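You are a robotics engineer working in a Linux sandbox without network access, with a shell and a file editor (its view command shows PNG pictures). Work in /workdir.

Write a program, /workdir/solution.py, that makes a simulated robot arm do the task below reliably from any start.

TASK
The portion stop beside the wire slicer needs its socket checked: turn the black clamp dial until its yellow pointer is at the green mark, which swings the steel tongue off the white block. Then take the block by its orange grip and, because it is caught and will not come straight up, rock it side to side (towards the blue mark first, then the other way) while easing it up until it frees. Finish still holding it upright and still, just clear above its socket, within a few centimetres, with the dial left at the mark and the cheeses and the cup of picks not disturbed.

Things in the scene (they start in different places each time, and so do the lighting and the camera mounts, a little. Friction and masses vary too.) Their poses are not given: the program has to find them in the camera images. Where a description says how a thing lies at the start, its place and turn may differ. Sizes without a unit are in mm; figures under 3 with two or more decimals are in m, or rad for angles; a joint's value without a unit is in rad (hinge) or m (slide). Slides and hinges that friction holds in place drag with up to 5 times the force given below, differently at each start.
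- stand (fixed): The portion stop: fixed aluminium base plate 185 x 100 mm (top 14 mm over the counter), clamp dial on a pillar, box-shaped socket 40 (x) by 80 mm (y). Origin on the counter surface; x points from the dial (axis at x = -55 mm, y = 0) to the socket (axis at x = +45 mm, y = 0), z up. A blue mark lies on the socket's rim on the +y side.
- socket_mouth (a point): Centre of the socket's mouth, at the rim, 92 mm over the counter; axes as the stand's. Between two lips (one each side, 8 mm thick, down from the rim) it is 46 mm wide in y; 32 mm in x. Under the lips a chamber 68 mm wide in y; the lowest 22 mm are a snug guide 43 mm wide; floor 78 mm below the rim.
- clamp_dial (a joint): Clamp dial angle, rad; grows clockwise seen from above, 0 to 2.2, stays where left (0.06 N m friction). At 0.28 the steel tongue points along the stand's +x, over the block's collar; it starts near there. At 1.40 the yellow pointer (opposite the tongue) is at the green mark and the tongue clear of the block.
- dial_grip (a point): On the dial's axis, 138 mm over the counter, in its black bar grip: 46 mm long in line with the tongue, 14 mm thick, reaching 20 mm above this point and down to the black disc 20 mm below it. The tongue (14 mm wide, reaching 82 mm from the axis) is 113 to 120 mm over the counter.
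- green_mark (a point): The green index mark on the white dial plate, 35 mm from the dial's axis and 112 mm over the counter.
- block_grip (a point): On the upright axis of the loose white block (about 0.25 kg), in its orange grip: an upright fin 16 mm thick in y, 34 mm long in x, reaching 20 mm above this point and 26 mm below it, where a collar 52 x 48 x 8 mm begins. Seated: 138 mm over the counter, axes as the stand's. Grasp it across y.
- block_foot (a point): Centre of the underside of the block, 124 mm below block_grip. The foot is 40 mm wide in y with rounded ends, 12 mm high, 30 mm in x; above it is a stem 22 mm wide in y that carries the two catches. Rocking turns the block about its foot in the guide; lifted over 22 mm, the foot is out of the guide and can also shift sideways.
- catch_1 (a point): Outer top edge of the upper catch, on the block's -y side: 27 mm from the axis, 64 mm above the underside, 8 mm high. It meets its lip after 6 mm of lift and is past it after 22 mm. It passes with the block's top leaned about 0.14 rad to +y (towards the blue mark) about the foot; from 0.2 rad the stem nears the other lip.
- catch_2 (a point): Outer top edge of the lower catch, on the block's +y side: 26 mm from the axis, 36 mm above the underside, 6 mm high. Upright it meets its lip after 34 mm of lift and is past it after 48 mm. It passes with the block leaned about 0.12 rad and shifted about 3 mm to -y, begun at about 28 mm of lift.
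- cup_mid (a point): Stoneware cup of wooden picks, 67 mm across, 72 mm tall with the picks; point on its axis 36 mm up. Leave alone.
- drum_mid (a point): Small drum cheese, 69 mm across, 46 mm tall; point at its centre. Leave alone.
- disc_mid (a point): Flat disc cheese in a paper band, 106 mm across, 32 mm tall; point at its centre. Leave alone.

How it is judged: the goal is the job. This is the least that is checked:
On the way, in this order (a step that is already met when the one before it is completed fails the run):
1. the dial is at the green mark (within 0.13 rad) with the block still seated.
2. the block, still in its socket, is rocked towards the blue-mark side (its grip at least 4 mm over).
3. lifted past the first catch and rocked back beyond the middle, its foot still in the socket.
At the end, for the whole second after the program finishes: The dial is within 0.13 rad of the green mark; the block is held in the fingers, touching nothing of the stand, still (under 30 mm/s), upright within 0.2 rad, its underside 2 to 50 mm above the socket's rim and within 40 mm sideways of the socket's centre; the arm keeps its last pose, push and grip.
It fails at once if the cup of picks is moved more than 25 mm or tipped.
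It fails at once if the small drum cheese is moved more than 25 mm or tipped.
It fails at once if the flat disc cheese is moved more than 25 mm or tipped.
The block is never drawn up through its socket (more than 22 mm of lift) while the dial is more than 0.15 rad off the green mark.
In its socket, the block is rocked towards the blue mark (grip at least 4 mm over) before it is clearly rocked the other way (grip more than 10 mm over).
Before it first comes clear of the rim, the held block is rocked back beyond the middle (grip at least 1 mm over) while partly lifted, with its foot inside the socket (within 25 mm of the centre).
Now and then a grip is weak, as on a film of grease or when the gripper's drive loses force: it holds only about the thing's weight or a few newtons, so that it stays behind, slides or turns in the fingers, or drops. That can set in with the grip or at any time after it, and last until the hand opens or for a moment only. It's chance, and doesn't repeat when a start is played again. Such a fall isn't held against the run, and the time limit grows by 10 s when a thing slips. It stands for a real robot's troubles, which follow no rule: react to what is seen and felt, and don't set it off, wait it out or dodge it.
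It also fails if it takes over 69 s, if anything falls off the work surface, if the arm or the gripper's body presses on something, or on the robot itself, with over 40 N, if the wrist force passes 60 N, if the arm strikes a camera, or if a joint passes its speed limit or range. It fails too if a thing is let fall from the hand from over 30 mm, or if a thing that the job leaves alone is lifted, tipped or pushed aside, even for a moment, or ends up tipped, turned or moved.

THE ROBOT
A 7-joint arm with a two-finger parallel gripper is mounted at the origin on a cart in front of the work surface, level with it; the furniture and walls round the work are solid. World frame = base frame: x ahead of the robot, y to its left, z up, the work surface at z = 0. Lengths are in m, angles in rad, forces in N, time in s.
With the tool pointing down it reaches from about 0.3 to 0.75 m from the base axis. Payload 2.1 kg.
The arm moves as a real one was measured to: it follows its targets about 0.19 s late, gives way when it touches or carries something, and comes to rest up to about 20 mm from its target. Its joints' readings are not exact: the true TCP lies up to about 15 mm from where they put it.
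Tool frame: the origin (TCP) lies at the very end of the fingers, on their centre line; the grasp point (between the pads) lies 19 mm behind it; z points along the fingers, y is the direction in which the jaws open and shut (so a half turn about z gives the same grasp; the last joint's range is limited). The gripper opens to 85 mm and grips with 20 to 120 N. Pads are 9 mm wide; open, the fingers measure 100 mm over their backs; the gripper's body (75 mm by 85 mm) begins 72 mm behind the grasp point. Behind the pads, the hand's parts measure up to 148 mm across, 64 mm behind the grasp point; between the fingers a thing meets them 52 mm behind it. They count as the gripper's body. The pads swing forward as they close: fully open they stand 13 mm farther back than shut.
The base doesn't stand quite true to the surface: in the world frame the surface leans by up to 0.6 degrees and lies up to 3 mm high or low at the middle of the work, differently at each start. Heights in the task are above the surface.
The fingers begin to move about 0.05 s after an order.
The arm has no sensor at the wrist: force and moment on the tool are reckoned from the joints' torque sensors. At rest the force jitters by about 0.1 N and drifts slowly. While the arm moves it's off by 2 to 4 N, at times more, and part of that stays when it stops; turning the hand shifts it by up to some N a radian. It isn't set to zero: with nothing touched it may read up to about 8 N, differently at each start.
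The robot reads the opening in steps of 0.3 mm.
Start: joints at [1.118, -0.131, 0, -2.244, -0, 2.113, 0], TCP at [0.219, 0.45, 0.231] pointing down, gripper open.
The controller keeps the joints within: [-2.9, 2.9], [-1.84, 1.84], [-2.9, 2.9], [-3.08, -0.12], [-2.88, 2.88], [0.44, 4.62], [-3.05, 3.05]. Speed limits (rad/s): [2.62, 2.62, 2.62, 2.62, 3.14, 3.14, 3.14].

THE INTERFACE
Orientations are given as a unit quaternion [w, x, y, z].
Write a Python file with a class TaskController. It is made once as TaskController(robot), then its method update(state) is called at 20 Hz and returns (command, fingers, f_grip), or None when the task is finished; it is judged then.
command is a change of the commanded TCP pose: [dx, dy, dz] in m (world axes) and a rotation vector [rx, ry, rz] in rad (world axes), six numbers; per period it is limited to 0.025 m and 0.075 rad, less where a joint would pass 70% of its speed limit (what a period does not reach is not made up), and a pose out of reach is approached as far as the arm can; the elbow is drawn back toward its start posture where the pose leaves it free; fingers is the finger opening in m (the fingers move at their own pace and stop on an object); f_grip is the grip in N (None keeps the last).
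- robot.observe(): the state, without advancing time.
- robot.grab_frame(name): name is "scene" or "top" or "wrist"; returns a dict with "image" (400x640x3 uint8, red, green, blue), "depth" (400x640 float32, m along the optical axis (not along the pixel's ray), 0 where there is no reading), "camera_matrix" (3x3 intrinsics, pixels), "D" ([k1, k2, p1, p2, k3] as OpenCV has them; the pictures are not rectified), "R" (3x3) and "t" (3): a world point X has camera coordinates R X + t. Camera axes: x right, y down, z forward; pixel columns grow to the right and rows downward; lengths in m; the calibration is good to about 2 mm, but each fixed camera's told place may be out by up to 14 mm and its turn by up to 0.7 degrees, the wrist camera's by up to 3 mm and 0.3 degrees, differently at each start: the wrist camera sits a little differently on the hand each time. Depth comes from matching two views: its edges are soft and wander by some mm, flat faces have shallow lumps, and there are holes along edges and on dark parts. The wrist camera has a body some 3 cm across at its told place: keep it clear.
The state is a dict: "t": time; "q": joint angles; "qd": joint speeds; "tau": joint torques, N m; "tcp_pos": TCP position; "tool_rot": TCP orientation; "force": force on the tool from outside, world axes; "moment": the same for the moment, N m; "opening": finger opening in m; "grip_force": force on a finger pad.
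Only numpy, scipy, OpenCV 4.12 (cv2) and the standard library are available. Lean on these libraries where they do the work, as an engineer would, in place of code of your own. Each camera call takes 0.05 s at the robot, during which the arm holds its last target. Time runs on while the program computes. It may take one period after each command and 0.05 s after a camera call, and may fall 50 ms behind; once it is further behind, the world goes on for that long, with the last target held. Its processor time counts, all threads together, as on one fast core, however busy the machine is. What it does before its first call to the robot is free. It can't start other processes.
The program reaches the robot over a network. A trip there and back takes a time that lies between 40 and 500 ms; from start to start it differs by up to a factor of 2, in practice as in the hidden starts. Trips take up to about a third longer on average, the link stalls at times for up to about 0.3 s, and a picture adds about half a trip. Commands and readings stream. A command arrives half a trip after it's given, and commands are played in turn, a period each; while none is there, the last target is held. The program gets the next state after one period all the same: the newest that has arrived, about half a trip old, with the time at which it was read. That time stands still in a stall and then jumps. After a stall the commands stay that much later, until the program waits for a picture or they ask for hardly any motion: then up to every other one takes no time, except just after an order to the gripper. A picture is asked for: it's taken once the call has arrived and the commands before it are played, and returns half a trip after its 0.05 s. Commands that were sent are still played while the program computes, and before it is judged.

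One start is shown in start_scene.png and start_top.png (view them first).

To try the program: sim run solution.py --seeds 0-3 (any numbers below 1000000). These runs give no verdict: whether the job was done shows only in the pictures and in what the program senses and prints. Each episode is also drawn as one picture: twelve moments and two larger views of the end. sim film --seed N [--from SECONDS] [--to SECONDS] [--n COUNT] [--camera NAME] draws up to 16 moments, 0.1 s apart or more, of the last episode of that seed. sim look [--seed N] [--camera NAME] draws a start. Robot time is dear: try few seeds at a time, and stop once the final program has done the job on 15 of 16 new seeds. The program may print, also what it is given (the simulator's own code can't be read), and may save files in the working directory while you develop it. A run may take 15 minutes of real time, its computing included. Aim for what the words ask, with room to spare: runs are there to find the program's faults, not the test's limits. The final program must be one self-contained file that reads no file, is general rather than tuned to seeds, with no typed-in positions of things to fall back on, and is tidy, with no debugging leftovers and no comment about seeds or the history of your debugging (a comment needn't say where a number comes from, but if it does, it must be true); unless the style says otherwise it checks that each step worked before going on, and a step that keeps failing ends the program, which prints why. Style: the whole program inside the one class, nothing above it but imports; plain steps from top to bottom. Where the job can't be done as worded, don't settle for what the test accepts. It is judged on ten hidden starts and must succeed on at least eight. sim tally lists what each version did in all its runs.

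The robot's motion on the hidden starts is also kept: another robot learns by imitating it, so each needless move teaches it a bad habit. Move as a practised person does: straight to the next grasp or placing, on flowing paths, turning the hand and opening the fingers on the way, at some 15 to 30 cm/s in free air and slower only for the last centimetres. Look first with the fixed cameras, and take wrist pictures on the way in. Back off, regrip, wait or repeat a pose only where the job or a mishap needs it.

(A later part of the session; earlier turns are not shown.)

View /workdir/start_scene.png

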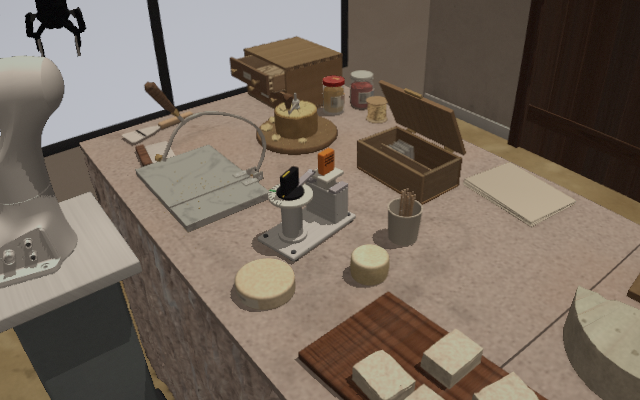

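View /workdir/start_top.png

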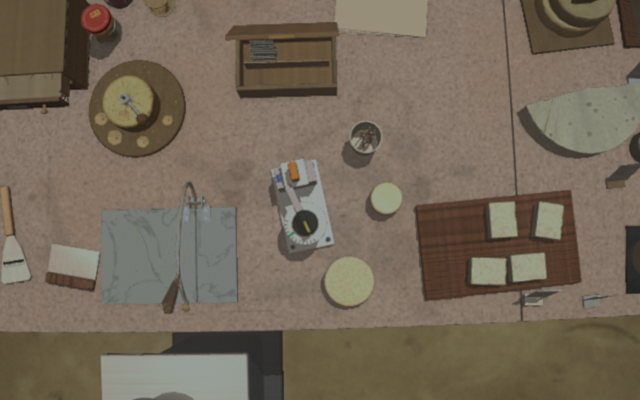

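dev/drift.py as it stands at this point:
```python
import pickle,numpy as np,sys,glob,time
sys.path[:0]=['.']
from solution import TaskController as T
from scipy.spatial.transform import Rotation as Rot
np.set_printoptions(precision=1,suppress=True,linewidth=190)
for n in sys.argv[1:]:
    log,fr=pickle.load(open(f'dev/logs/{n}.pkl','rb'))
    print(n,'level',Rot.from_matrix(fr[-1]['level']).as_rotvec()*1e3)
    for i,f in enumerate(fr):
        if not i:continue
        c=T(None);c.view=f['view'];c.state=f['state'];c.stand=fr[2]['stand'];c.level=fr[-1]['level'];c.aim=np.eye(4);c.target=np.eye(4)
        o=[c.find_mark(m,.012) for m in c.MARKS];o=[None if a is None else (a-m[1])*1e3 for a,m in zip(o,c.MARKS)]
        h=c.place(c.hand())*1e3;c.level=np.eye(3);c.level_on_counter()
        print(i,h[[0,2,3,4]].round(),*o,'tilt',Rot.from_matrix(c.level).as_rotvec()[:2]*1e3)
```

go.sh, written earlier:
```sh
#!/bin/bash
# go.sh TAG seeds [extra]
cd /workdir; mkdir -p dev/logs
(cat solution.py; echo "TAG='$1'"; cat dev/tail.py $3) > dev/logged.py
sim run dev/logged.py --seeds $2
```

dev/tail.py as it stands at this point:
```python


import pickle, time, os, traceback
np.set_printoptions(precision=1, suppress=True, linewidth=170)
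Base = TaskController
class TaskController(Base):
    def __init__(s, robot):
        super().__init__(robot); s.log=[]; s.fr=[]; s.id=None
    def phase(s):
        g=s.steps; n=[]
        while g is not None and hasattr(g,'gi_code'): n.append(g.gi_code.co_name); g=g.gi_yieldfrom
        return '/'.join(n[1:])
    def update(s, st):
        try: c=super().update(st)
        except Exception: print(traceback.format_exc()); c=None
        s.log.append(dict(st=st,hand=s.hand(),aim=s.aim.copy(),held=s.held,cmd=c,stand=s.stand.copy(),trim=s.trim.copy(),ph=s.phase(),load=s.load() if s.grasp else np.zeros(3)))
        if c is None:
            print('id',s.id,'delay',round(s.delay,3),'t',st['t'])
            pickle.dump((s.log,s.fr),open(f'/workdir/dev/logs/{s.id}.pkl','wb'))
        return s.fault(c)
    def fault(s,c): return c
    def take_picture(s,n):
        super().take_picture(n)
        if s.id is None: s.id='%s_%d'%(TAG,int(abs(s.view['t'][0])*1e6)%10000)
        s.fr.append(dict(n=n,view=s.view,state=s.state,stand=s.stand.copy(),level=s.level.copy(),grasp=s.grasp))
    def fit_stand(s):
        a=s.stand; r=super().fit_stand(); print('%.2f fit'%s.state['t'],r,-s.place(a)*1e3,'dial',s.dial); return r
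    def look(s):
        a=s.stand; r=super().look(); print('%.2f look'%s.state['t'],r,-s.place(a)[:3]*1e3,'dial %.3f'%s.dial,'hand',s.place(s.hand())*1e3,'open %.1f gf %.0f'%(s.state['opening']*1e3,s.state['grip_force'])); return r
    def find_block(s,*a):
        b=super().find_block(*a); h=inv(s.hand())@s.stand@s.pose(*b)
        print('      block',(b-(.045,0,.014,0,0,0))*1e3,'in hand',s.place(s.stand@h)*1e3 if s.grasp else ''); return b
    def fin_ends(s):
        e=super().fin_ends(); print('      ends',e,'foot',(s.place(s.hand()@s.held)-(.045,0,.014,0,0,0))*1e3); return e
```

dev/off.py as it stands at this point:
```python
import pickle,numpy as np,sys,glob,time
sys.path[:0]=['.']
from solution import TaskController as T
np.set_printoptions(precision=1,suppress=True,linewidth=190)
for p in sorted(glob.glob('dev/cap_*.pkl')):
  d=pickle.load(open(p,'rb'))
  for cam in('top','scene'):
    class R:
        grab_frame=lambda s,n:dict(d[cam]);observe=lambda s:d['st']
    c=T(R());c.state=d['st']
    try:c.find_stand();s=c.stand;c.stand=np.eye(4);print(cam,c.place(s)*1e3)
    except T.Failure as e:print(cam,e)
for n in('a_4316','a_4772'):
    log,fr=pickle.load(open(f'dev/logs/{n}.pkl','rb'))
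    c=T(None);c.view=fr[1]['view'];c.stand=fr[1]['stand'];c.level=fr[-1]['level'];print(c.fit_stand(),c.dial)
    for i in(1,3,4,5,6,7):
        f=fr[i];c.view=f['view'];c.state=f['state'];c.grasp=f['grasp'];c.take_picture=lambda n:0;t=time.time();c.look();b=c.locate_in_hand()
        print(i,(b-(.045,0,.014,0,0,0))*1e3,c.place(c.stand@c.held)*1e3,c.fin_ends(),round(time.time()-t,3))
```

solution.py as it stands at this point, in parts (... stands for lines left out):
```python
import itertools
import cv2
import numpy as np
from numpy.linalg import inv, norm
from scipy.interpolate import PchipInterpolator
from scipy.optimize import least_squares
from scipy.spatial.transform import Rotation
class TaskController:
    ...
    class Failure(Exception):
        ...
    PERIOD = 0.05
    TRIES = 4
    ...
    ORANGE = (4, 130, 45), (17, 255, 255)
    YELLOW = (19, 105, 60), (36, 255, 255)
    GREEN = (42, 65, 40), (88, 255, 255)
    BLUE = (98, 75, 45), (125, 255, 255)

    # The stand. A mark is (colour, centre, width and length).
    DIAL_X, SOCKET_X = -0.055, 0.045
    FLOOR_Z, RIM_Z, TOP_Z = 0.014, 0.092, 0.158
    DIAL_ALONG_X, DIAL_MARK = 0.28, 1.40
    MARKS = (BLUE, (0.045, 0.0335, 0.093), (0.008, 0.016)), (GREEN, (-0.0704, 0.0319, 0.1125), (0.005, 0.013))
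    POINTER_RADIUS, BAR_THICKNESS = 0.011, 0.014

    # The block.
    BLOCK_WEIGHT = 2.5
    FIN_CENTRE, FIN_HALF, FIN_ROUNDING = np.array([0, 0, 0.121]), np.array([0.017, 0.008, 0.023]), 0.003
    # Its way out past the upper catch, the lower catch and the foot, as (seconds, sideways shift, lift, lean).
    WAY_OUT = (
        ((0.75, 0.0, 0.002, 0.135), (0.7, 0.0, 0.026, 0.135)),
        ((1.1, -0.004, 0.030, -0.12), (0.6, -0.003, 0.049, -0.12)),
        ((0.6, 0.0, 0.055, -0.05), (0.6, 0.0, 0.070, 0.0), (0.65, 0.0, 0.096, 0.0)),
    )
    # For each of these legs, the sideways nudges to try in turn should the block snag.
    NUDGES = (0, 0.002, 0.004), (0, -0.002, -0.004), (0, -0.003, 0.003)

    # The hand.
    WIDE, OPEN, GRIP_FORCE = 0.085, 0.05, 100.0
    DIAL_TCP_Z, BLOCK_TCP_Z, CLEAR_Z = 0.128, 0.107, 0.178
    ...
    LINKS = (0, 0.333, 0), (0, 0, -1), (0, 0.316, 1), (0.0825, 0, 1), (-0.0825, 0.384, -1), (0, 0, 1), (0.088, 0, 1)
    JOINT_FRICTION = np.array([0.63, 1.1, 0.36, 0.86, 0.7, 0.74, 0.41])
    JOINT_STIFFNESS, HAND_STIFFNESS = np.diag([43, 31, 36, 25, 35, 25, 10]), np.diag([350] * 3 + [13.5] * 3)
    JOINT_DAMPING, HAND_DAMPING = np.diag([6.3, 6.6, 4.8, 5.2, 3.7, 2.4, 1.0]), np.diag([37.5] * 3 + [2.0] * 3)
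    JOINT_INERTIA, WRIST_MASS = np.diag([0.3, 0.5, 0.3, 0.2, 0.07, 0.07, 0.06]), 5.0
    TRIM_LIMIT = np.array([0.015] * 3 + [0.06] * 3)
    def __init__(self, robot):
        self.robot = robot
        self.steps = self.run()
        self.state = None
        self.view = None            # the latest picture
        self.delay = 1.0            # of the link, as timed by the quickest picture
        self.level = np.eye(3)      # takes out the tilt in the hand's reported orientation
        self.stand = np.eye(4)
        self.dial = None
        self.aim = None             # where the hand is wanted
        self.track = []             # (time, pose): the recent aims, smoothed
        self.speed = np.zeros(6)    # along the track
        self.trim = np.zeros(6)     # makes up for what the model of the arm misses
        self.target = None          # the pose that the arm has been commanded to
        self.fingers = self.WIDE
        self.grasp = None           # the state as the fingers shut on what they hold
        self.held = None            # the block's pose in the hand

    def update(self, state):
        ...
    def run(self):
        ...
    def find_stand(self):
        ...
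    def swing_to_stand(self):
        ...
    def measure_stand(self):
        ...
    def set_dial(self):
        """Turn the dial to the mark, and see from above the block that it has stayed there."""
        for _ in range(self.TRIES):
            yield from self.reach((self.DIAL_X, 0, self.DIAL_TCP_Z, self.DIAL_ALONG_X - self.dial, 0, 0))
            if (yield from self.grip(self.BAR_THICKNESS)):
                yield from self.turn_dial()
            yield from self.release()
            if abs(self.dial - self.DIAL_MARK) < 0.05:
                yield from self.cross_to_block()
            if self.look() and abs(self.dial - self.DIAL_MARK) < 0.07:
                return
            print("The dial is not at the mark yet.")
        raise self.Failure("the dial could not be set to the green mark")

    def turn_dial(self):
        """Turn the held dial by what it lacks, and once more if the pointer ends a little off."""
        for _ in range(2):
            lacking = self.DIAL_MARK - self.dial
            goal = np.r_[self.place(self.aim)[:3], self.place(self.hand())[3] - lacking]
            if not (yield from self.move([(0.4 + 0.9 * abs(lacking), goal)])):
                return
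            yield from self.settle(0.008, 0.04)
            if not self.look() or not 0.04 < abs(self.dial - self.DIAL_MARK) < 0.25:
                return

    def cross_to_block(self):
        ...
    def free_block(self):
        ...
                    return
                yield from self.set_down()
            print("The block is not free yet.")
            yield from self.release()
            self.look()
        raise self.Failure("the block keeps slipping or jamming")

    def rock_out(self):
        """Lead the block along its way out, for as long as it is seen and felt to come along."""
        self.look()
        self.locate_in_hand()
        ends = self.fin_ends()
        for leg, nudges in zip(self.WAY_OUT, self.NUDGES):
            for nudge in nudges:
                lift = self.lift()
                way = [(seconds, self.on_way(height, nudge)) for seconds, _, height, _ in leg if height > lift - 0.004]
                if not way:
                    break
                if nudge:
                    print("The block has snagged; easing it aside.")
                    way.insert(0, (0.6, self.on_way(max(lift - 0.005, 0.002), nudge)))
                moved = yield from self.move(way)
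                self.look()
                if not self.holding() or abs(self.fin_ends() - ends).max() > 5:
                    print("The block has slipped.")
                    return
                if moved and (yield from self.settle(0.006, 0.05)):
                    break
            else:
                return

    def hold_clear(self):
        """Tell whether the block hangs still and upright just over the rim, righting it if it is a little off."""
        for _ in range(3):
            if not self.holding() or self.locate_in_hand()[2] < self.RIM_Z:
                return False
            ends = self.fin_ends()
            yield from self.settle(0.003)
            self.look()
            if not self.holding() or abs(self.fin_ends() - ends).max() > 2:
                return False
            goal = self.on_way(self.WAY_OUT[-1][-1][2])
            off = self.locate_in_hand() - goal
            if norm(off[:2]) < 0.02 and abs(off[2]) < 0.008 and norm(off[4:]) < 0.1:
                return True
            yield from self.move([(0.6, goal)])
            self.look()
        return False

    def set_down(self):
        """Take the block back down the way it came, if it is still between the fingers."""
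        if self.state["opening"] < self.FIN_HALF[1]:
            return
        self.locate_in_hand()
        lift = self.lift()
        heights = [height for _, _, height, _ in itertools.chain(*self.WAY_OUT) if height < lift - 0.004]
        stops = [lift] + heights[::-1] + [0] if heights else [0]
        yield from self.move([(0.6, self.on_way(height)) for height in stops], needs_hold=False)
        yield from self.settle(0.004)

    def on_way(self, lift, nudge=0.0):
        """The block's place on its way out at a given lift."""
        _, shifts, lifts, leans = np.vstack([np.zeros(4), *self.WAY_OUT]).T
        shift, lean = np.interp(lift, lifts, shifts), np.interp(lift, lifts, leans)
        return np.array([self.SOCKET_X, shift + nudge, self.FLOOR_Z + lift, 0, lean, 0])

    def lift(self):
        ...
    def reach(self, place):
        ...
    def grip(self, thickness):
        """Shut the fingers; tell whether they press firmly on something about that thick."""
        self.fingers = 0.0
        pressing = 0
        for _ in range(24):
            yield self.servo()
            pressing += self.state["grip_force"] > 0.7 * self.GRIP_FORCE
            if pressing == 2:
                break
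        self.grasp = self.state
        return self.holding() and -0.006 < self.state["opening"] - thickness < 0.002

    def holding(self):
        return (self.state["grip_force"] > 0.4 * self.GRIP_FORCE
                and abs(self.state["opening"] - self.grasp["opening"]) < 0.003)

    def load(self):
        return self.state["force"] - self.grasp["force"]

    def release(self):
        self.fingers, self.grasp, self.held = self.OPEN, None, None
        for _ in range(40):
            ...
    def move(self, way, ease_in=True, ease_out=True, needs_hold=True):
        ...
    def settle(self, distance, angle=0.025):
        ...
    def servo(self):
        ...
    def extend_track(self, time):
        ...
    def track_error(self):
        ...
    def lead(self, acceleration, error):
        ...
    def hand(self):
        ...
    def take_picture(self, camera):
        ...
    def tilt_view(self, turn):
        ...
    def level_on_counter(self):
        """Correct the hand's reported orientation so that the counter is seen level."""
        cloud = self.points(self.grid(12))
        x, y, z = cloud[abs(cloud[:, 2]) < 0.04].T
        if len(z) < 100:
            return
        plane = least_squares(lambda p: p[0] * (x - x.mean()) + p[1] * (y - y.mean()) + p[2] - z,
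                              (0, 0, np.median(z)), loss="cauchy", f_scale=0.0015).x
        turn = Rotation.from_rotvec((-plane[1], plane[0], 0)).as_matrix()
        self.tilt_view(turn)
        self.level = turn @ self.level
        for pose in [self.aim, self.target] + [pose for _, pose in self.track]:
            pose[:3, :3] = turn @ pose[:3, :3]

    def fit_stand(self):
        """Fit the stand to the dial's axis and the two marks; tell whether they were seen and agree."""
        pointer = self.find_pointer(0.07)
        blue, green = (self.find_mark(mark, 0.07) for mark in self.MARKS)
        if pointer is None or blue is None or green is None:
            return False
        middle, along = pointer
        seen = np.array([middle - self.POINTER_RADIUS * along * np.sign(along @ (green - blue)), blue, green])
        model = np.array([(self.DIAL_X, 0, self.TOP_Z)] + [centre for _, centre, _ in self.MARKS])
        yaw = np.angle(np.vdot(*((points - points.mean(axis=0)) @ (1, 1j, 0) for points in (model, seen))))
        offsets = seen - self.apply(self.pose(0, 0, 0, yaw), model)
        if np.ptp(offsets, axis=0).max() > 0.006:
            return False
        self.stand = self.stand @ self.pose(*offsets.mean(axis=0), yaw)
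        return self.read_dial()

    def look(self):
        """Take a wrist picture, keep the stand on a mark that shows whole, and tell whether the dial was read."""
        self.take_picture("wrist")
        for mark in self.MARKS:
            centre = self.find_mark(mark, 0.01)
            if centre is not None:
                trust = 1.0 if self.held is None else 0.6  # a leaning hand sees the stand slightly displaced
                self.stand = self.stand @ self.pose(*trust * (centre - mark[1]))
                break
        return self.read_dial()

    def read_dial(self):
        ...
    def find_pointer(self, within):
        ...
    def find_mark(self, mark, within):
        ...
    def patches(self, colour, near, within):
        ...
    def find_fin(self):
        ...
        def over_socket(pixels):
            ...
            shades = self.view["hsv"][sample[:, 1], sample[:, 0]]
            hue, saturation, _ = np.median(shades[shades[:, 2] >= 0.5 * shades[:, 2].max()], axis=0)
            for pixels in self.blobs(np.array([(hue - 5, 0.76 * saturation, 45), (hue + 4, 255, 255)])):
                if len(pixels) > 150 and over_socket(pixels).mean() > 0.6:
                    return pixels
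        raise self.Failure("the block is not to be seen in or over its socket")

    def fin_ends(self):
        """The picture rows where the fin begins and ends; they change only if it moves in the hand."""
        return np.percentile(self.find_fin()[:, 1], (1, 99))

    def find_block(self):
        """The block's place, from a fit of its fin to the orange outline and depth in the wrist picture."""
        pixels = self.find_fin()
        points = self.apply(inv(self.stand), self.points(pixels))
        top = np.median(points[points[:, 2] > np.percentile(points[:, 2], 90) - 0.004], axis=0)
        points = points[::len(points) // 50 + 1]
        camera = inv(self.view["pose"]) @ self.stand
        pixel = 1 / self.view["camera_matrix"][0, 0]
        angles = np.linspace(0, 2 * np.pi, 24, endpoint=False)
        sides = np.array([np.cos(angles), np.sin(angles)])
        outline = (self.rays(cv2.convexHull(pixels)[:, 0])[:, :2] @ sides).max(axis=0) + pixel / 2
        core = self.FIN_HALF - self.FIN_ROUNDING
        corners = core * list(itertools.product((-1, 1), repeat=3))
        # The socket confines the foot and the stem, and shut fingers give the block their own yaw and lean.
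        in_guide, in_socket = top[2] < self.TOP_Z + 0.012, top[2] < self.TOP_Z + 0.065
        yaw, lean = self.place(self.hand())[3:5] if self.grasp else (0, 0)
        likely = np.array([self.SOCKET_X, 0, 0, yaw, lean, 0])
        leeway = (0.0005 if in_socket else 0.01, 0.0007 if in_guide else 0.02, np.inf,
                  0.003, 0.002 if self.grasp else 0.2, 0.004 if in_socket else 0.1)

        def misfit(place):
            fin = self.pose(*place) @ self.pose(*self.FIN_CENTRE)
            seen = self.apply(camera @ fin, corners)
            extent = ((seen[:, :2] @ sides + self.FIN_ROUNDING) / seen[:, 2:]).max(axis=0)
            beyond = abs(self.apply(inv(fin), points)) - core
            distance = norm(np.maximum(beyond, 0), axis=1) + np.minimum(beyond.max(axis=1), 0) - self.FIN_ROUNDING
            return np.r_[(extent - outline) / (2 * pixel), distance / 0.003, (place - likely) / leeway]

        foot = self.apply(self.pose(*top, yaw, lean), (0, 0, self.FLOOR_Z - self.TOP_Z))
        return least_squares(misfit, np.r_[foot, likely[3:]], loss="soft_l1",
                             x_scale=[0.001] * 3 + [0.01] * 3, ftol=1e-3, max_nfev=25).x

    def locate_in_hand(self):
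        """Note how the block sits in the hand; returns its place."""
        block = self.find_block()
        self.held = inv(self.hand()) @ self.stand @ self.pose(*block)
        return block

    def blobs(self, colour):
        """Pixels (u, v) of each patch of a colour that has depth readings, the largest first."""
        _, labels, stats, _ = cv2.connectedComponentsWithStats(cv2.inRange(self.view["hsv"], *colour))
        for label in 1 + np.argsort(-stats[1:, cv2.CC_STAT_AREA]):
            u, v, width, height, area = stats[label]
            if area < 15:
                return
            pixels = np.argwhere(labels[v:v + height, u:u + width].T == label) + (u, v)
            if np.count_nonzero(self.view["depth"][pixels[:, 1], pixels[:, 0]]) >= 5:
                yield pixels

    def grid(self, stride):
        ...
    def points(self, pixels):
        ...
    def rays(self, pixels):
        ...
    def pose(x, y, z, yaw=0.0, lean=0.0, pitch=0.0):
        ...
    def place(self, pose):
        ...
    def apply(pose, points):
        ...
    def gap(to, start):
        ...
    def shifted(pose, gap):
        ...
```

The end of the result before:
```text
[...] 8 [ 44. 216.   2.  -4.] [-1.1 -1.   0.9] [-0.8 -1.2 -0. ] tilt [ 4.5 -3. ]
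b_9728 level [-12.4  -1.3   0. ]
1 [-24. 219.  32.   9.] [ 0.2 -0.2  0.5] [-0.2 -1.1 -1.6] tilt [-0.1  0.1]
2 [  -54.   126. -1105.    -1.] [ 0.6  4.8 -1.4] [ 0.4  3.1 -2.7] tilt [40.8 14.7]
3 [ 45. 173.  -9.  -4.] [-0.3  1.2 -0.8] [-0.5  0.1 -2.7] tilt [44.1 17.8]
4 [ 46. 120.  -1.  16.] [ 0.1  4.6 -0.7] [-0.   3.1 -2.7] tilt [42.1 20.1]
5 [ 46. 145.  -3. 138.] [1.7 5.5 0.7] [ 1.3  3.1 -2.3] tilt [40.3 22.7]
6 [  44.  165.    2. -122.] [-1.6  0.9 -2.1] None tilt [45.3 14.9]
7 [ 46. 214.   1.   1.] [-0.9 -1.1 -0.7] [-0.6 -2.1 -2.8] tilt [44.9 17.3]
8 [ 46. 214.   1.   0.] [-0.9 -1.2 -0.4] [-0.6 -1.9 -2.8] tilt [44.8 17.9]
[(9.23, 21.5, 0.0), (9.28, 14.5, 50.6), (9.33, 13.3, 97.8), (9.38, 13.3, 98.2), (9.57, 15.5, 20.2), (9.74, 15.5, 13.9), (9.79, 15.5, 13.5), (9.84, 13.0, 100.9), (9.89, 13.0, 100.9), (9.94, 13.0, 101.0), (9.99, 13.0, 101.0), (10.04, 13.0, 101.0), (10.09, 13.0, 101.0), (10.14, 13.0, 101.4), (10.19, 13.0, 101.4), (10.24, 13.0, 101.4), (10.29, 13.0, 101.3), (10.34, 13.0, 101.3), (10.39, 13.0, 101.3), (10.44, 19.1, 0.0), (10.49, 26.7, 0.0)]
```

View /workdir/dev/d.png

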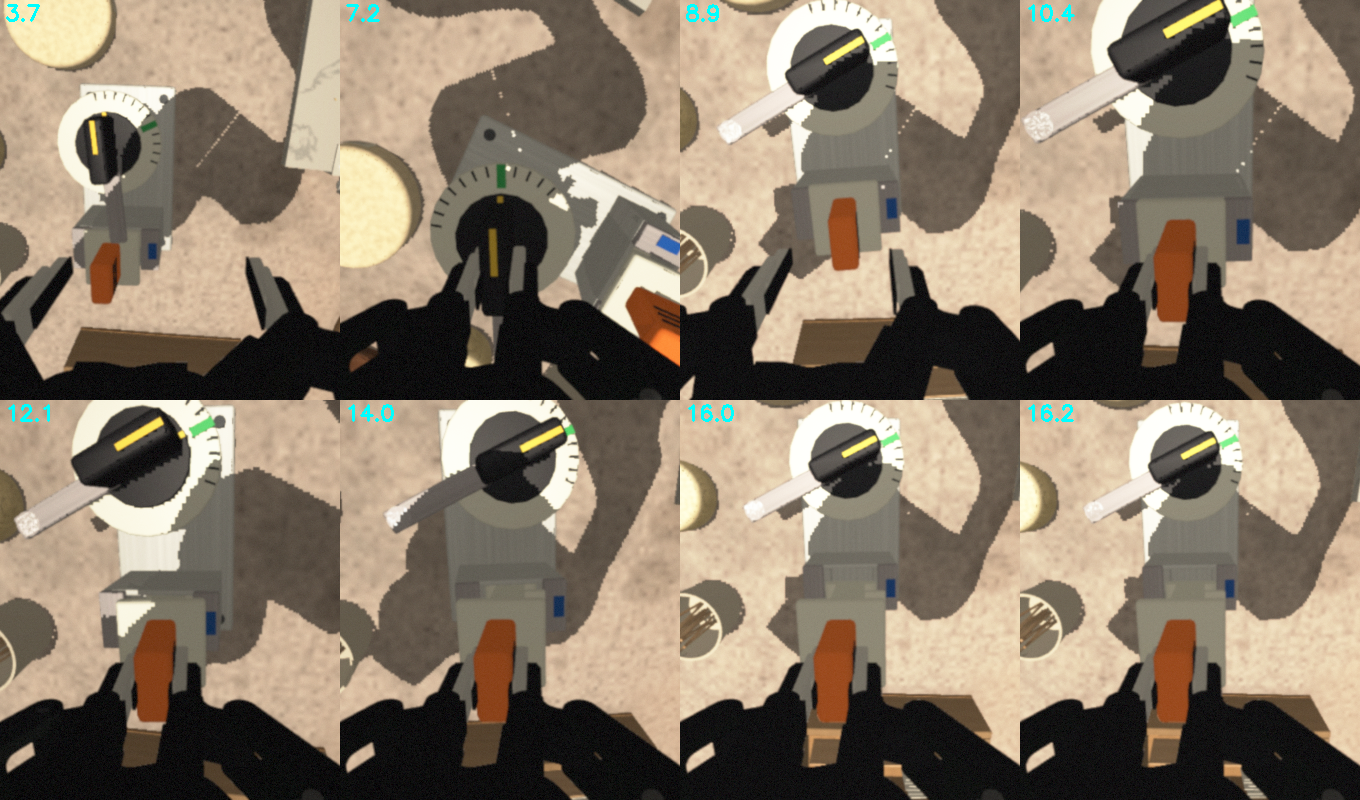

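```bash
cd /workdir; python3 - <<'E'
s=open('solution.py').read()
def rep(a,b):
    global s
    assert s.count(a)==1,a
    s=s.replace(a,b)
def between(a,b,new):
    global s
    i=s.index(a);j=s.index(b,i);s=s[:i]+new+s[j:]
between("        x, y, z = cloud[abs(cloud[:, 2]) < 0.04].T","        turn = Rotation.from_rotvec((-plane[1]",'''        low = cloud[abs(cloud[:, 2]) < 0.04]
        if len(low) < 100:
            return
        # Boards lie on the counter too, so take the plane that most points agree on.
        basis, z = np.c_[low[:, :2], np.ones(len(low))], low[:, 2]
        triples = np.random.default_rng(0).integers(len(low), size=(100, 3))
        planes = np.linalg.pinv(basis[triples]) @ z[triples, None]
        agree = max(abs(planes[..., 0] @ basis.T - z) < 0.002, key=np.count_nonzero)
        plane = np.linalg.lstsq(basis[agree], z[agree], rcond=None)[0]
''')
rep("""                trust = 1.0 if self.held is None else 0.6  # a leaning hand sees the stand slightly displaced
                self.stand = self.stand @ self.pose(*trust * (centre - mark[1]))
""","""                self.stand = self.stand @ self.pose(*(centre - mark[1]))
""")
rep("MARKS = (BLUE, (0.045, 0.0335, 0.093), (0.008, 0.016)), (GREEN, (-0.0704, 0.0319, 0.1125), (0.005, 0.013))","MARKS = (GREEN, (-0.0703, 0.0317, 0.112), (0.005, 0.013)), (BLUE, (0.045, 0.0335, 0.093), (0.0075, 0.0155))")
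rep("blue, green = (self.find_mark","green, blue = (self.find_mark")
rep("(green - blue)), blue, green])","(green - blue)), green, blue])")
rep("((1.1, -0.004, 0.030, -0.12), (0.6, -0.003, 0.049, -0.12))","((1.1, -0.0045, 0.030, -0.12), (0.6, -0.0045, 0.049, -0.12))")
rep("""        self.held = None            # the block's pose in the hand
""","""        self.held = None            # the block's pose in the hand
        self.fin_rows = None        # where the fin began and ended in the picture that gave that pose
""")
rep("""            if abs(self.dial - self.DIAL_MARK) < 0.05:
                yield from self.cross_to_block()
            if self.look() and abs(self.dial - self.DIAL_MARK) < 0.07:""","""            if abs(self.dial - self.DIAL_MARK) < 0.055:
                yield from self.cross_to_block()
            if self.look() and abs(self.dial - self.DIAL_MARK) < 0.07:""")
rep("not 0.04 < abs(self.dial","not 0.055 < abs(self.dial")
rep("""            yield from self.settle(0.008, 0.04)
""","""            self.aim[:3, 3] = self.state["tcp_pos"]  # stay where the dial has led the hand
            yield from self.settle(0.008, 0.04)
""")
between("    def rock_out(self):","    def on_way(self",'''    def rock_out(self):
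        """Lead the block along its way out, for as long as it is seen and felt to come along."""
        self.watch_block()
        for leg, nudges in zip(self.WAY_OUT, self.NUDGES):
            for nudge in nudges:
                lift = self.lift()
                way = [(seconds, self.on_way(height, nudge)) for seconds, _, height, _ in leg if height > lift - 0.004]
                if not way:
                    break
                if nudge:
                    print("The block is held up; easing it aside.")
                    way.insert(0, (0.6, self.on_way(max(lift - 0.005, 0.002), nudge)))
                moved = yield from self.move(way)
                if self.watch_block() > 5 or not self.holding():
                    print("The grip on the block has weakened or slipped.")
                    return
                if moved and (yield from self.settle(0.006, 0.05)):
                    break
            else:
                return

    def hold_clear(self):
        """Tell whether the block hangs still and upright just over the rim, righting it if it is a little off."""
        goal = self.on_way(self.WAY_OUT[-1][-1][2])
        for _ in range(3):
            if self.empty() or self.FLOOR_Z + self.lift() < self.RIM_Z:
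                return False
            off = self.place(self.hand() @ self.held) - goal
            there = norm(off[:2]) < 0.02 and abs(off[2]) < 0.008 and norm(off[4:]) < 0.1
            if not there:
                yield from self.move([(0.6, goal)], needs_hold=False)
            yield from self.settle(0.003)
            if self.watch_block() > 3 or self.empty():
                return False
            if there:
                return True
        return False

    def set_down(self):
        """Take the block back down the way it came, if it is still between the fingers."""
        if self.empty():
            return
        lift = self.lift()
        heights = [height for _, _, height, _ in itertools.chain(*self.WAY_OUT) if height < lift - 0.004]
        stops = [lift] + heights[::-1] + [0] if heights else [0]
        yield from self.move([(0.6, self.on_way(height)) for height in stops], needs_hold=False)
        yield from self.settle(0.004)

''')
rep("""            pressing += self.state["grip_force"] > 0.7 * self.GRIP_FORCE
            if pressing == 2:""","""            pressing += self.state["grip_force"] > 1 or self.empty()
            if pressing == 3:""")
rep("""    def load(self):""","""    def empty(self):
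        return self.state["opening"] < 0.007

    def load(self):""")
between("    def fin_ends(self):","    def find_block(self","")
between("    def locate_in_hand(self):","    def blobs(self",'''    def watch_block(self):
        """Look how the block sits in the hand; returns by how many pixels it has moved there."""
        self.look()
        rows = np.percentile(self.find_fin()[:, 1], (1, 99))
        moved = np.inf if self.held is None else abs(rows - self.fin_rows).max()
        if moved > 3:
            self.held, self.fin_rows = inv(self.hand()) @ self.stand @ self.pose(*self.find_block()), rows
        return moved

''')
rep("""        pressing = 0
        for _ in range(24):
            yield self.servo()
            pressing += self.state["grip_force"] > 1 or self.empty()
            if pressing == 3:
                break
""","""        touched = np.inf
        for _ in range(40):
            yield self.servo()
            if self.state["opening"] < thickness + 0.002 or self.state["grip_force"] > 0.4 * self.GRIP_FORCE:
                touched = min(touched, self.state["t"])
            if self.state["t"] > touched + 0.09:
                break
""")
open('solution.py','w').write(s)
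s=open('dev/tail.py').read()
s=s[:s.index("    def fin_ends")]+'''    def watch_block(s):
        e=super().watch_block(); print('      moved %.1f'%e,'foot',(s.place(s.hand()@s.held)-(.045,0,.014,0,0,0))*1e3); return e
'''
s=s.replace("dict(st=st,","dict(st=s.state,")
open('dev/tail.py','w').write(s)
E
cat > dev/fault.py <<'E'

Logged=TaskController
class TaskController(Logged):
    on=None; done=False; n=0; hide=0
    def update(s,st):
        if s.hide>0 and s.grasp:
            st=dict(st,opening=s.grasp['opening'],grip_force=98.)
        return super().update(st)
    def take_picture(s,n):
        super().take_picture(n)
        if s.hide>0 and s.grasp: s.state=dict(s.state,opening=s.grasp['opening'],grip_force=98.)
    def fault(s,c):
        if c is None: return c
        kind,at,ticks,gap=CASES[s.id.split('_')[1]]
        s.hide-=1
        if s.on is None and s.grasp and (kind=='dial' and s.place(s.hand())[3]<-at or kind=='block' and s.held is not None and s.lift()>at):
            s.on=True; print('FAULT',kind,at,ticks,round(s.state['t'],2))
        if s.on:
            s.n+=1
            if s.n>ticks or s.fingers>0: s.on=False
            else: s.hide=6; return c[0],gap,20.
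        return c
E
sed -i 's/b=c.locate_in_hand()/b=c.find_block()/; s/,c.place(c.stand@c.held)\*1e3,c.fin_ends()//' dev/off.py
python3 dev/drift.py b_9728 b_4772| head -14
echo "CASES={'4316':('block',.006,999,.0165),'4772':('block',.036,5,.018),'1082':('block',.060,5,.018),'9728':('dial',.3,999,.03)}" > dev/cases.py
dev/go.sh f 0-3 "dev/fault.py dev/cases.py" | cut -c1-170
```

```text
b_9728 level [-12.4  -1.3   0. ]
1 [-24. 219.  32.   9.] [-0.3 -0.9 -1.1] [ 0.2 -0.2  0.5] tilt [41.  18.5]
2 [  -54.   126. -1105.    -1.] [ 0.3  3.3 -2.2] [ 0.6  4.8 -1.4] tilt [40.3 14.1]
3 [ 45. 173.  -9.  -4.] [-0.6  0.3 -2.2] [-0.3  1.2 -0.8] tilt [44.3 17.7]
4 [ 46. 120.  -1.  16.] [-0.1  3.3 -2.2] [ 0.1  4.6 -0.7] tilt [42.3 20.4]
5 [ 46. 145.  -3. 138.] [ 1.2  3.3 -1.8] [1.7 5.5 0.7] tilt [40.3 23.5]
6 [  44.  165.    2. -122.] None [-1.6  0.9 -2.1] tilt [45.8 15. ]
7 [ 46. 214.   1.   1.] [-0.7 -1.9 -2.3] [-0.9 -1.1 -0.7] tilt [44.9 17.2]
8 [ 46. 214.   1.   0.] [-0.7 -1.7 -2.3] [-0.9 -1.2 -0.4] tilt [44.7 18.3]
b_4772 level [30.   3.9  0. ]
1 [-26. 220. -73. -23.] [-0.3  0.2  0.2] [-0.1 -0.1 -0.3] tilt [0.3 0.4]
2 [  -56.   125. -1108.     5.] [-2.6  0.4  0.7] [-3.1  1.1 -0.2] tilt [ 0.2 -5.3]
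3 [ 42. 176. -12.   6.] [-1.2 -0.1  0.5] [-1.3 -0.3  0.1] tilt [ 1.8 -1.3]
4 [ 44. 119.   1.  -1.] [-0.5 -0.   0.4] [-0.7  0.3  0. ] tilt [-0.4  0.3]
seed 0: ran (21.16 s)
  peaks (forces smoothed over 0.04 s; joint_speed as a share of its limit): {'wrist_N': 8.71, 'joint_speed': 0.42}
  printed:
    3.38 fit True [  4.6  -4.1   8.5 -17.    0.   -0. ] dial 0.254035960434312
    6.82 look True [-0.6 -1.3  0.1] dial 1.381 hand [  -55.4    -3.8   126.2 -1118.8    16.2     8.4] open 10.9 gf 102
    8.54 look True [-0.6  0.4  0.8] dial 1.400 hand [ 46.6  -0.7 174.  -12.   -7.2 -17.2] open 50.0 gf 0
          block [ 0.1 -0.2  0.2 -0.1 -4.   0.3] in hand 
    10.03 look True [ 0.2  1.1 -0. ] dial 1.394 hand [ 45.   -1.  120.4  -2.2  -6.8  -4.8] open 13.3 gf 98
          block [-0.1  1.4  0.6 -2.4 -5.9 -0.7] in hand [  -0.6    1.7 -105.8   -0.2    0.8    4.1]
          moved inf foot [-0.1  1.4  0.6 -2.4 -5.9 -0.7]
    FAULT block 0.006 999 11.18
    11.67 look True [0.6 0.8 0.2] dial 1.393 hand [ 45.8  10.5 149.9  -5.2 134.  -10.7] open 13.3 gf 98
          block [  0.8  -4.5   2.9  -5.5 133.    3. ] in hand [  -1.3    2.9 -133.8   -0.3   -0.9   13.7]
          moved 28.0 foot [  0.8  -4.5   2.9  -5.5 133.    3. ]
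    The grip on the block has weakened or slipped.
    The block is not free yet.
    12.71 look True [-0.7 -1.3 -0.3] dial 1.391 hand [ 44.4   0.4 147.7   3.3  -4.7 -11.6] open 49.7 gf 0
          block [  0.8  -0.3   0.7   0.1 -10.5   3.6] in hand 
    14.08 look False [0.2 0.4 0.1] dial 1.391 hand [ 45.9  -2.3 118.2  -1.5  -9.7   4.5] open 13.3 gf 98
          block [ 0.9  0.4  0.8 -1.7 -9.2  3.5] in hand [   0.5    1.7 -103.4   -0.2    0.5   -1. ]
          moved inf foot [ 0.9  0.4  0.8 -1.7 -9.2  3.5]
    15.72 look True [0.6 0.9 0.2] dial 1.393 hand [ 44.6   9.5 144.   -1.1 136.2  -1.1] open 13.3 gf 98
          moved 1.0 foot [  0.2  -2.9  27.3  -1.4 136.6  -2.1]
    17.60 look True [-1.8 -3.  -1. ] dial 1.404 hand [  45.6  -14.1  165.8    1.7 -123.1    3.2] open 13.3 gf 98
          moved 1.0 foot [   0.8    0.3   49.4    1.5 -122.7    2.3]
    19.64 look True [0.7 0.4 0.2] dial 1.407 hand [ 44.3  -1.4 214.    1.9  -4.1  -0.8] open 13.3 gf 98
          moved 1.0 foot [-0.2  0.8 96.6  1.6 -3.6 -1.8]
    19.82 look True [-0.1  0.   0.2] dial 1.402 hand [ 44.   -1.4 213.9   1.8  -4.2   0.1] open 13.3 gf 98
          moved 1.0 foot [-0.6  0.8 96.5  1.6 -3.7 -0.9]
    Done: the dial is at the mark and the block is held above its socket.
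    id f_4316 delay 0.142 t 19.45
seed 1: ran (22.27 s)
  peaks (forces smoothed over 0.04 s; joint_speed as a share of its limit): {'wrist_N': 13.66, 'joint_speed': 0.39}
  printed:
    3.28 fit True [  6.9 -30.9   5.4  81.2   0.   -0. ] dial 0.176949151667258
    6.61 look True [-2.5  0.3  0.5] dial 1.364 hand [  -53.6    -1.7   124.1 -1107.3     5.6    12. ] open 10.9 gf 104
    8.23 look True [ 1.4 -0.5 -0.1] dial 1.381 hand [ 43.9   0.2 175.7 -14.2   6.5 -13.2] open 50.0 gf 0
          block [ 0.1 -0.2 -0.3 -0.1 -3.3  0.1] in hand 
    9.52 look True [ 0.7  0.1 -0. ] dial 1.379 hand [ 44.4  -0.6 118.3   0.9  -1.3  -3.7] open 13.3 gf 98
          block [ 0.2 -1.1 -0.6  0.6 -2.   0.1] in hand [   0.4   -0.6 -104.9   -0.3   -0.7    3.8]
          moved inf foot [ 0.2 -1.1 -0.6  0.6 -2.   0.1]
    11.09 look True [1.7 1.1 0.1] dial 1.376 hand [ 43.4  13.1 144.4  -1.8 136.8  -8. ] open 13.3 gf 98
          moved 1.0 foot [ -0.4  -1.9  26.5  -2.1 136.1  -4.3]
    FAULT block 0.036 5 12.64
    12.93 look True [-4.3 -2.1 -1.4] dial 1.382 hand [  49.   -13.4  171.7    5.9 -118.3   -7.1] open 13.3 gf 98
          block [   1.1    1.2   25.7    6.  -118.     3.1] in hand [  -3.7   -1.1 -132.7    0.1    0.4   10.2]
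          moved 31.6 foot [   1.1    1.2   25.7    6.  -118.     3.1]
    The grip on the block has weakened or slipped.
    The block is not free yet.
    14.90 look True [2.6 1.3 1.3] dial 1.383 hand [ 45.    3.6 160.1  -5.1  69.3 -10.1] open 40.9 gf 0
          block [  0.2 -13.6  20.7  -0.1 164.8   0.6] in hand 
    16.18 look True [1.9 1.  0.4] dial 1.378 hand [ 41.7   3.6 137.1   0.2 167.1   3. ] open 13.3 gf 98
          block [  0.2 -14.8  21.2  -0.2 167.    0.1] in hand [   3.9   -1.2 -103.6   -0.3   -0.1   -2.8]
          moved inf foot [  0.2 -14.8  21.2  -0.2 167.    0.1]
    17.01 look True [-0.2 -0.2 -0.3] dial 1.379 hand [ 41.2  13.4 143.   -0.7 138.    3.7] open 13.3 gf 98
          moved 0.0 foot [ -0.3  -2.1  26.6  -1.  138.    0.8]
    18.83 look True [-4.  -2.1 -1.3] dial 1.383 hand [  42.4  -13.4  165.7    2.8 -118.7    7.4] open 13.3 gf 97
          moved 0.0 foot [   0.5   -2.3   48.8    2.5 -118.8    4.6]
    20.81 look True [1.1 0.8 1.6] dial 1.391 hand [ 41.1  -0.5 212.9  -1.1   1.6  -0.6] open 13.3 gf 98
          moved 1.0 foot [ 0.1 -1.9 95.3 -1.4  1.5 -3.4]
    20.94 look True [-0.1 -0.  -0.6] dial 1.385 hand [ 40.9  -0.2 213.9  -1.1   1.    0. ] open 13.3 gf 98
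          moved 1.0 foot [-0.2 -1.5 96.3 -1.4  0.9 -2.8]
    Done: the dial is at the mark and the block is held above its socket.
    id f_4772 delay 0.1 t 20.6833
seed 2: ran (27.78 s)
  peaks (forces smoothed over 0.04 s; joint_speed as a share of its limit): {'wrist_N': 6.56, 'joint_speed': 0.41}
  printed:
    3.45 fit True [ -1.8  -6.5   3.9 -95.7   0.   -0. ] dial 0.14638057203183924
    6.92 look True [-0.1 -1.2 -0.2] dial 1.381 hand [  -55.5    -2.5   125.3 -1112.     11.8     4.5] open 10.9 gf 103
    8.63 look True [-0.2  0.6  0.9] dial 1.382 hand [ 46.   -2.6 173.4 -13.3  -6.4 -12.2] open 50.0 gf 0
          block [ 0.2 -0.2  0.1  0.   0.5  0.2] in hand 
    10.05 look True [0.4 1.5 0.2] dial 1.384 hand [ 44.9  -0.9 118.5   0.5  -3.3  -3.1] open 13.3 gf 99
          block [-0.   0.8  0.   0.3 -2.6 -0.9] in hand [  -0.3    1.4 -104.5   -0.2    0.7    2.2]
          moved inf foot [-0.   0.8  0.   0.3 -2.6 -0.9]
    11.67 look True [0.9 0.5 0.2] dial 1.380 hand [ 44.8  10.1 145.1  -1.  135.8  -6.4] open 13.3 gf 98
          moved 0.0 foot [  0.2  -2.6  27.4  -1.2 136.5  -4.2]
    13.53 look True [-2.8 -2.7 -1.5] dial 1.389 hand [  47.1  -14.1  167.9    2.8 -124.6   -1.9] open 13.3 gf 98
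          moved 0.0 foot [   2.     0.2   50.4    2.6 -123.9    0.3]
    FAULT block 0.06 5 14.58
    15.30 look True [0.9 0.5 0.9] dial 1.384 hand [ 44.2  -2.8 205.4   1.7  -2.1  -3. ] open 10.3 gf 101
          block [-0.  -0.5 55.3  1.5 -2.4 -1.8] in hand [   0.3    2.  -136.1   -0.3   -0.3    1.2]
          moved 31.0 foot [-0.  -0.5 55.3  1.5 -2.4 -1.8]
    The grip on the block has weakened or slipped.
    The block is not free yet.
    19.38 look True [0.7 0.9 0.1] dial 1.386 hand [ 43.5  -1.  148.8   0.5  -5.5   0.9] open 50.0 gf 0
          block [-0.  -0.1 -0.1 -0.1 11.6 -1.7] in hand 
    20.74 look True [0.5 0.6 0.3] dial 1.385 hand [ 44.    0.8 118.3   1.1  10.1  -1.1] open 13.6 gf 98
          block [-0.1  0.9 -0.1  0.9 10.9 -1.9] in hand [   0.8    1.1 -104.4   -0.2    0.7   -0.8]
          moved inf foot [-0.1  0.9 -0.1  0.9 10.9 -1.9]
    22.36 look True [ 0.7  0.6 -0. ] dial 1.378 hand [ 44.   11.4 145.   -0.6 134.   -1.5] open 13.6 gf 98
          moved 0.0 foot [ -0.1  -1.4  27.5  -0.8 134.7  -2.4]
    24.23 look True [-2.8 -2.7 -1.1] dial 1.390 hand [  46.1  -14.3  167.4    2.5 -122.1    2. ] open 13.6 gf 98
          moved 1.0 foot [   1.6   -0.5   49.9    2.3 -121.4    1.2]
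    26.28 look True [0.9 0.2 0.3] dial 1.383 hand [ 43.5  -1.1 214.7   1.9  -2.9  -0.8] open 13.6 gf 98
          moved 1.0 foot [-0.7  0.3 96.4  1.7 -2.2 -1.6]
    26.45 look True [-0.1 -0.1  0.2] dial 1.386 hand [ 43.2  -1.  214.7   1.9  -3.1   0.1] open 13.6 gf 98
          moved 1.0 foot [-1.   0.5 96.4  1.7 -2.4 -0.7]
    Done: the dial is at the mark and the block is held above its socket.
    id f_1082 delay 0.133 t 26.0833
seed 3: ran (20.55 s, 0.08 s of it while the program computed)
  peaks (forces smoothed over 0.04 s; joint_speed as a share of its limit): {'wrist_N': 7.19, 'joint_speed': 0.41}
  printed:
    3.69 fit True [ -4.    4.9   3.6 -14.1   0.   -0. ] dial 0.1918576027061647
    FAULT dial 0.3 999 6.24
    7.19 look True [ 2.3  0.8 -0.2] dial 0.820 hand [  -52.9     1.    126.7 -1122.     17.1    10.4] open 10.6 gf 98
    7.43 look True [ 0.1 -0.1  0.1] dial 0.822 hand [  -52.3     1.2   126.6 -1122.2    15.3     9.5] open 42.1 gf 0
    The dial is not at the mark yet.
    10.08 look True [-0.1 -0.1 -0.1] dial 1.382 hand [  -55.7    -1.3   128.6 -1109.9     8.8     5.7] open 10.6 gf 101
    11.83 look True [-1.5 -0.9  1.7] dial 1.385 hand [ 46.3  -1.  173.3  -8.9  -5.8 -22.5] open 50.0 gf 0
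          block [ 0.  -0.1  0.  -0.1  1.  -0.7] in hand 
    13.32 look True [ 1.2  0.8 -0.1] dial 1.383 hand [ 44.2  -0.  119.7  -0.1  -3.2  -7.7] open 13.3 gf 98
          block [-0.1  1.2  0.3 -0.5 -2.5 -2. ] in hand [  -0.     0.9 -105.4   -0.4    0.7    5.7]
          moved inf foot [-0.1  1.2  0.3 -0.5 -2.5 -2. ]
    14.97 look True [0.9 1.1 0.1] dial 1.380 hand [ 43.9  11.1 147.   -0.5 135.6 -10.3] open 13.3 gf 98
          moved 2.0 foot [  0.   -2.3  28.4  -0.9 136.2  -4.7]
    16.88 look True [-3.6 -2.5 -0.9] dial 1.391 hand [  46.3  -14.7  168.1    1.6 -121.4   -3.7] open 13.3 gf 98
          moved 1.0 foot [   1.7   -1.    49.5    1.3 -120.8    2.1]
    18.92 look True [0.5 0.5 0.7] dial 1.386 hand [ 44.5  -0.9 215.6   1.7  -1.4  -8.2] open 13.3 gf 98
          moved 1.0 foot [ 0.3  0.1 96.1  1.4 -0.8 -2.5]
    19.12 look True [-0.  -0.1 -0.1] dial 1.392 hand [ 44.2  -0.6 215.8   1.7  -2.1  -7.3] open 13.3 gf 98
          moved 1.0 foot [-0.   0.5 96.4  1.4 -1.4 -1.6]
    Done: the dial is at the mark and the block is held above its socket.
    id f_9728 delay 0.142 t 18.725
seed 0 drawn, picture: /workdir/pics/film_16_0.png
seed 1 drawn, picture: /workdir/pics/film_16_1.png
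seed 2 drawn, picture: /workdir/pics/film_16_2.png
seed 3 drawn, picture: /workdir/pics/film_16_3.png
4 run
```

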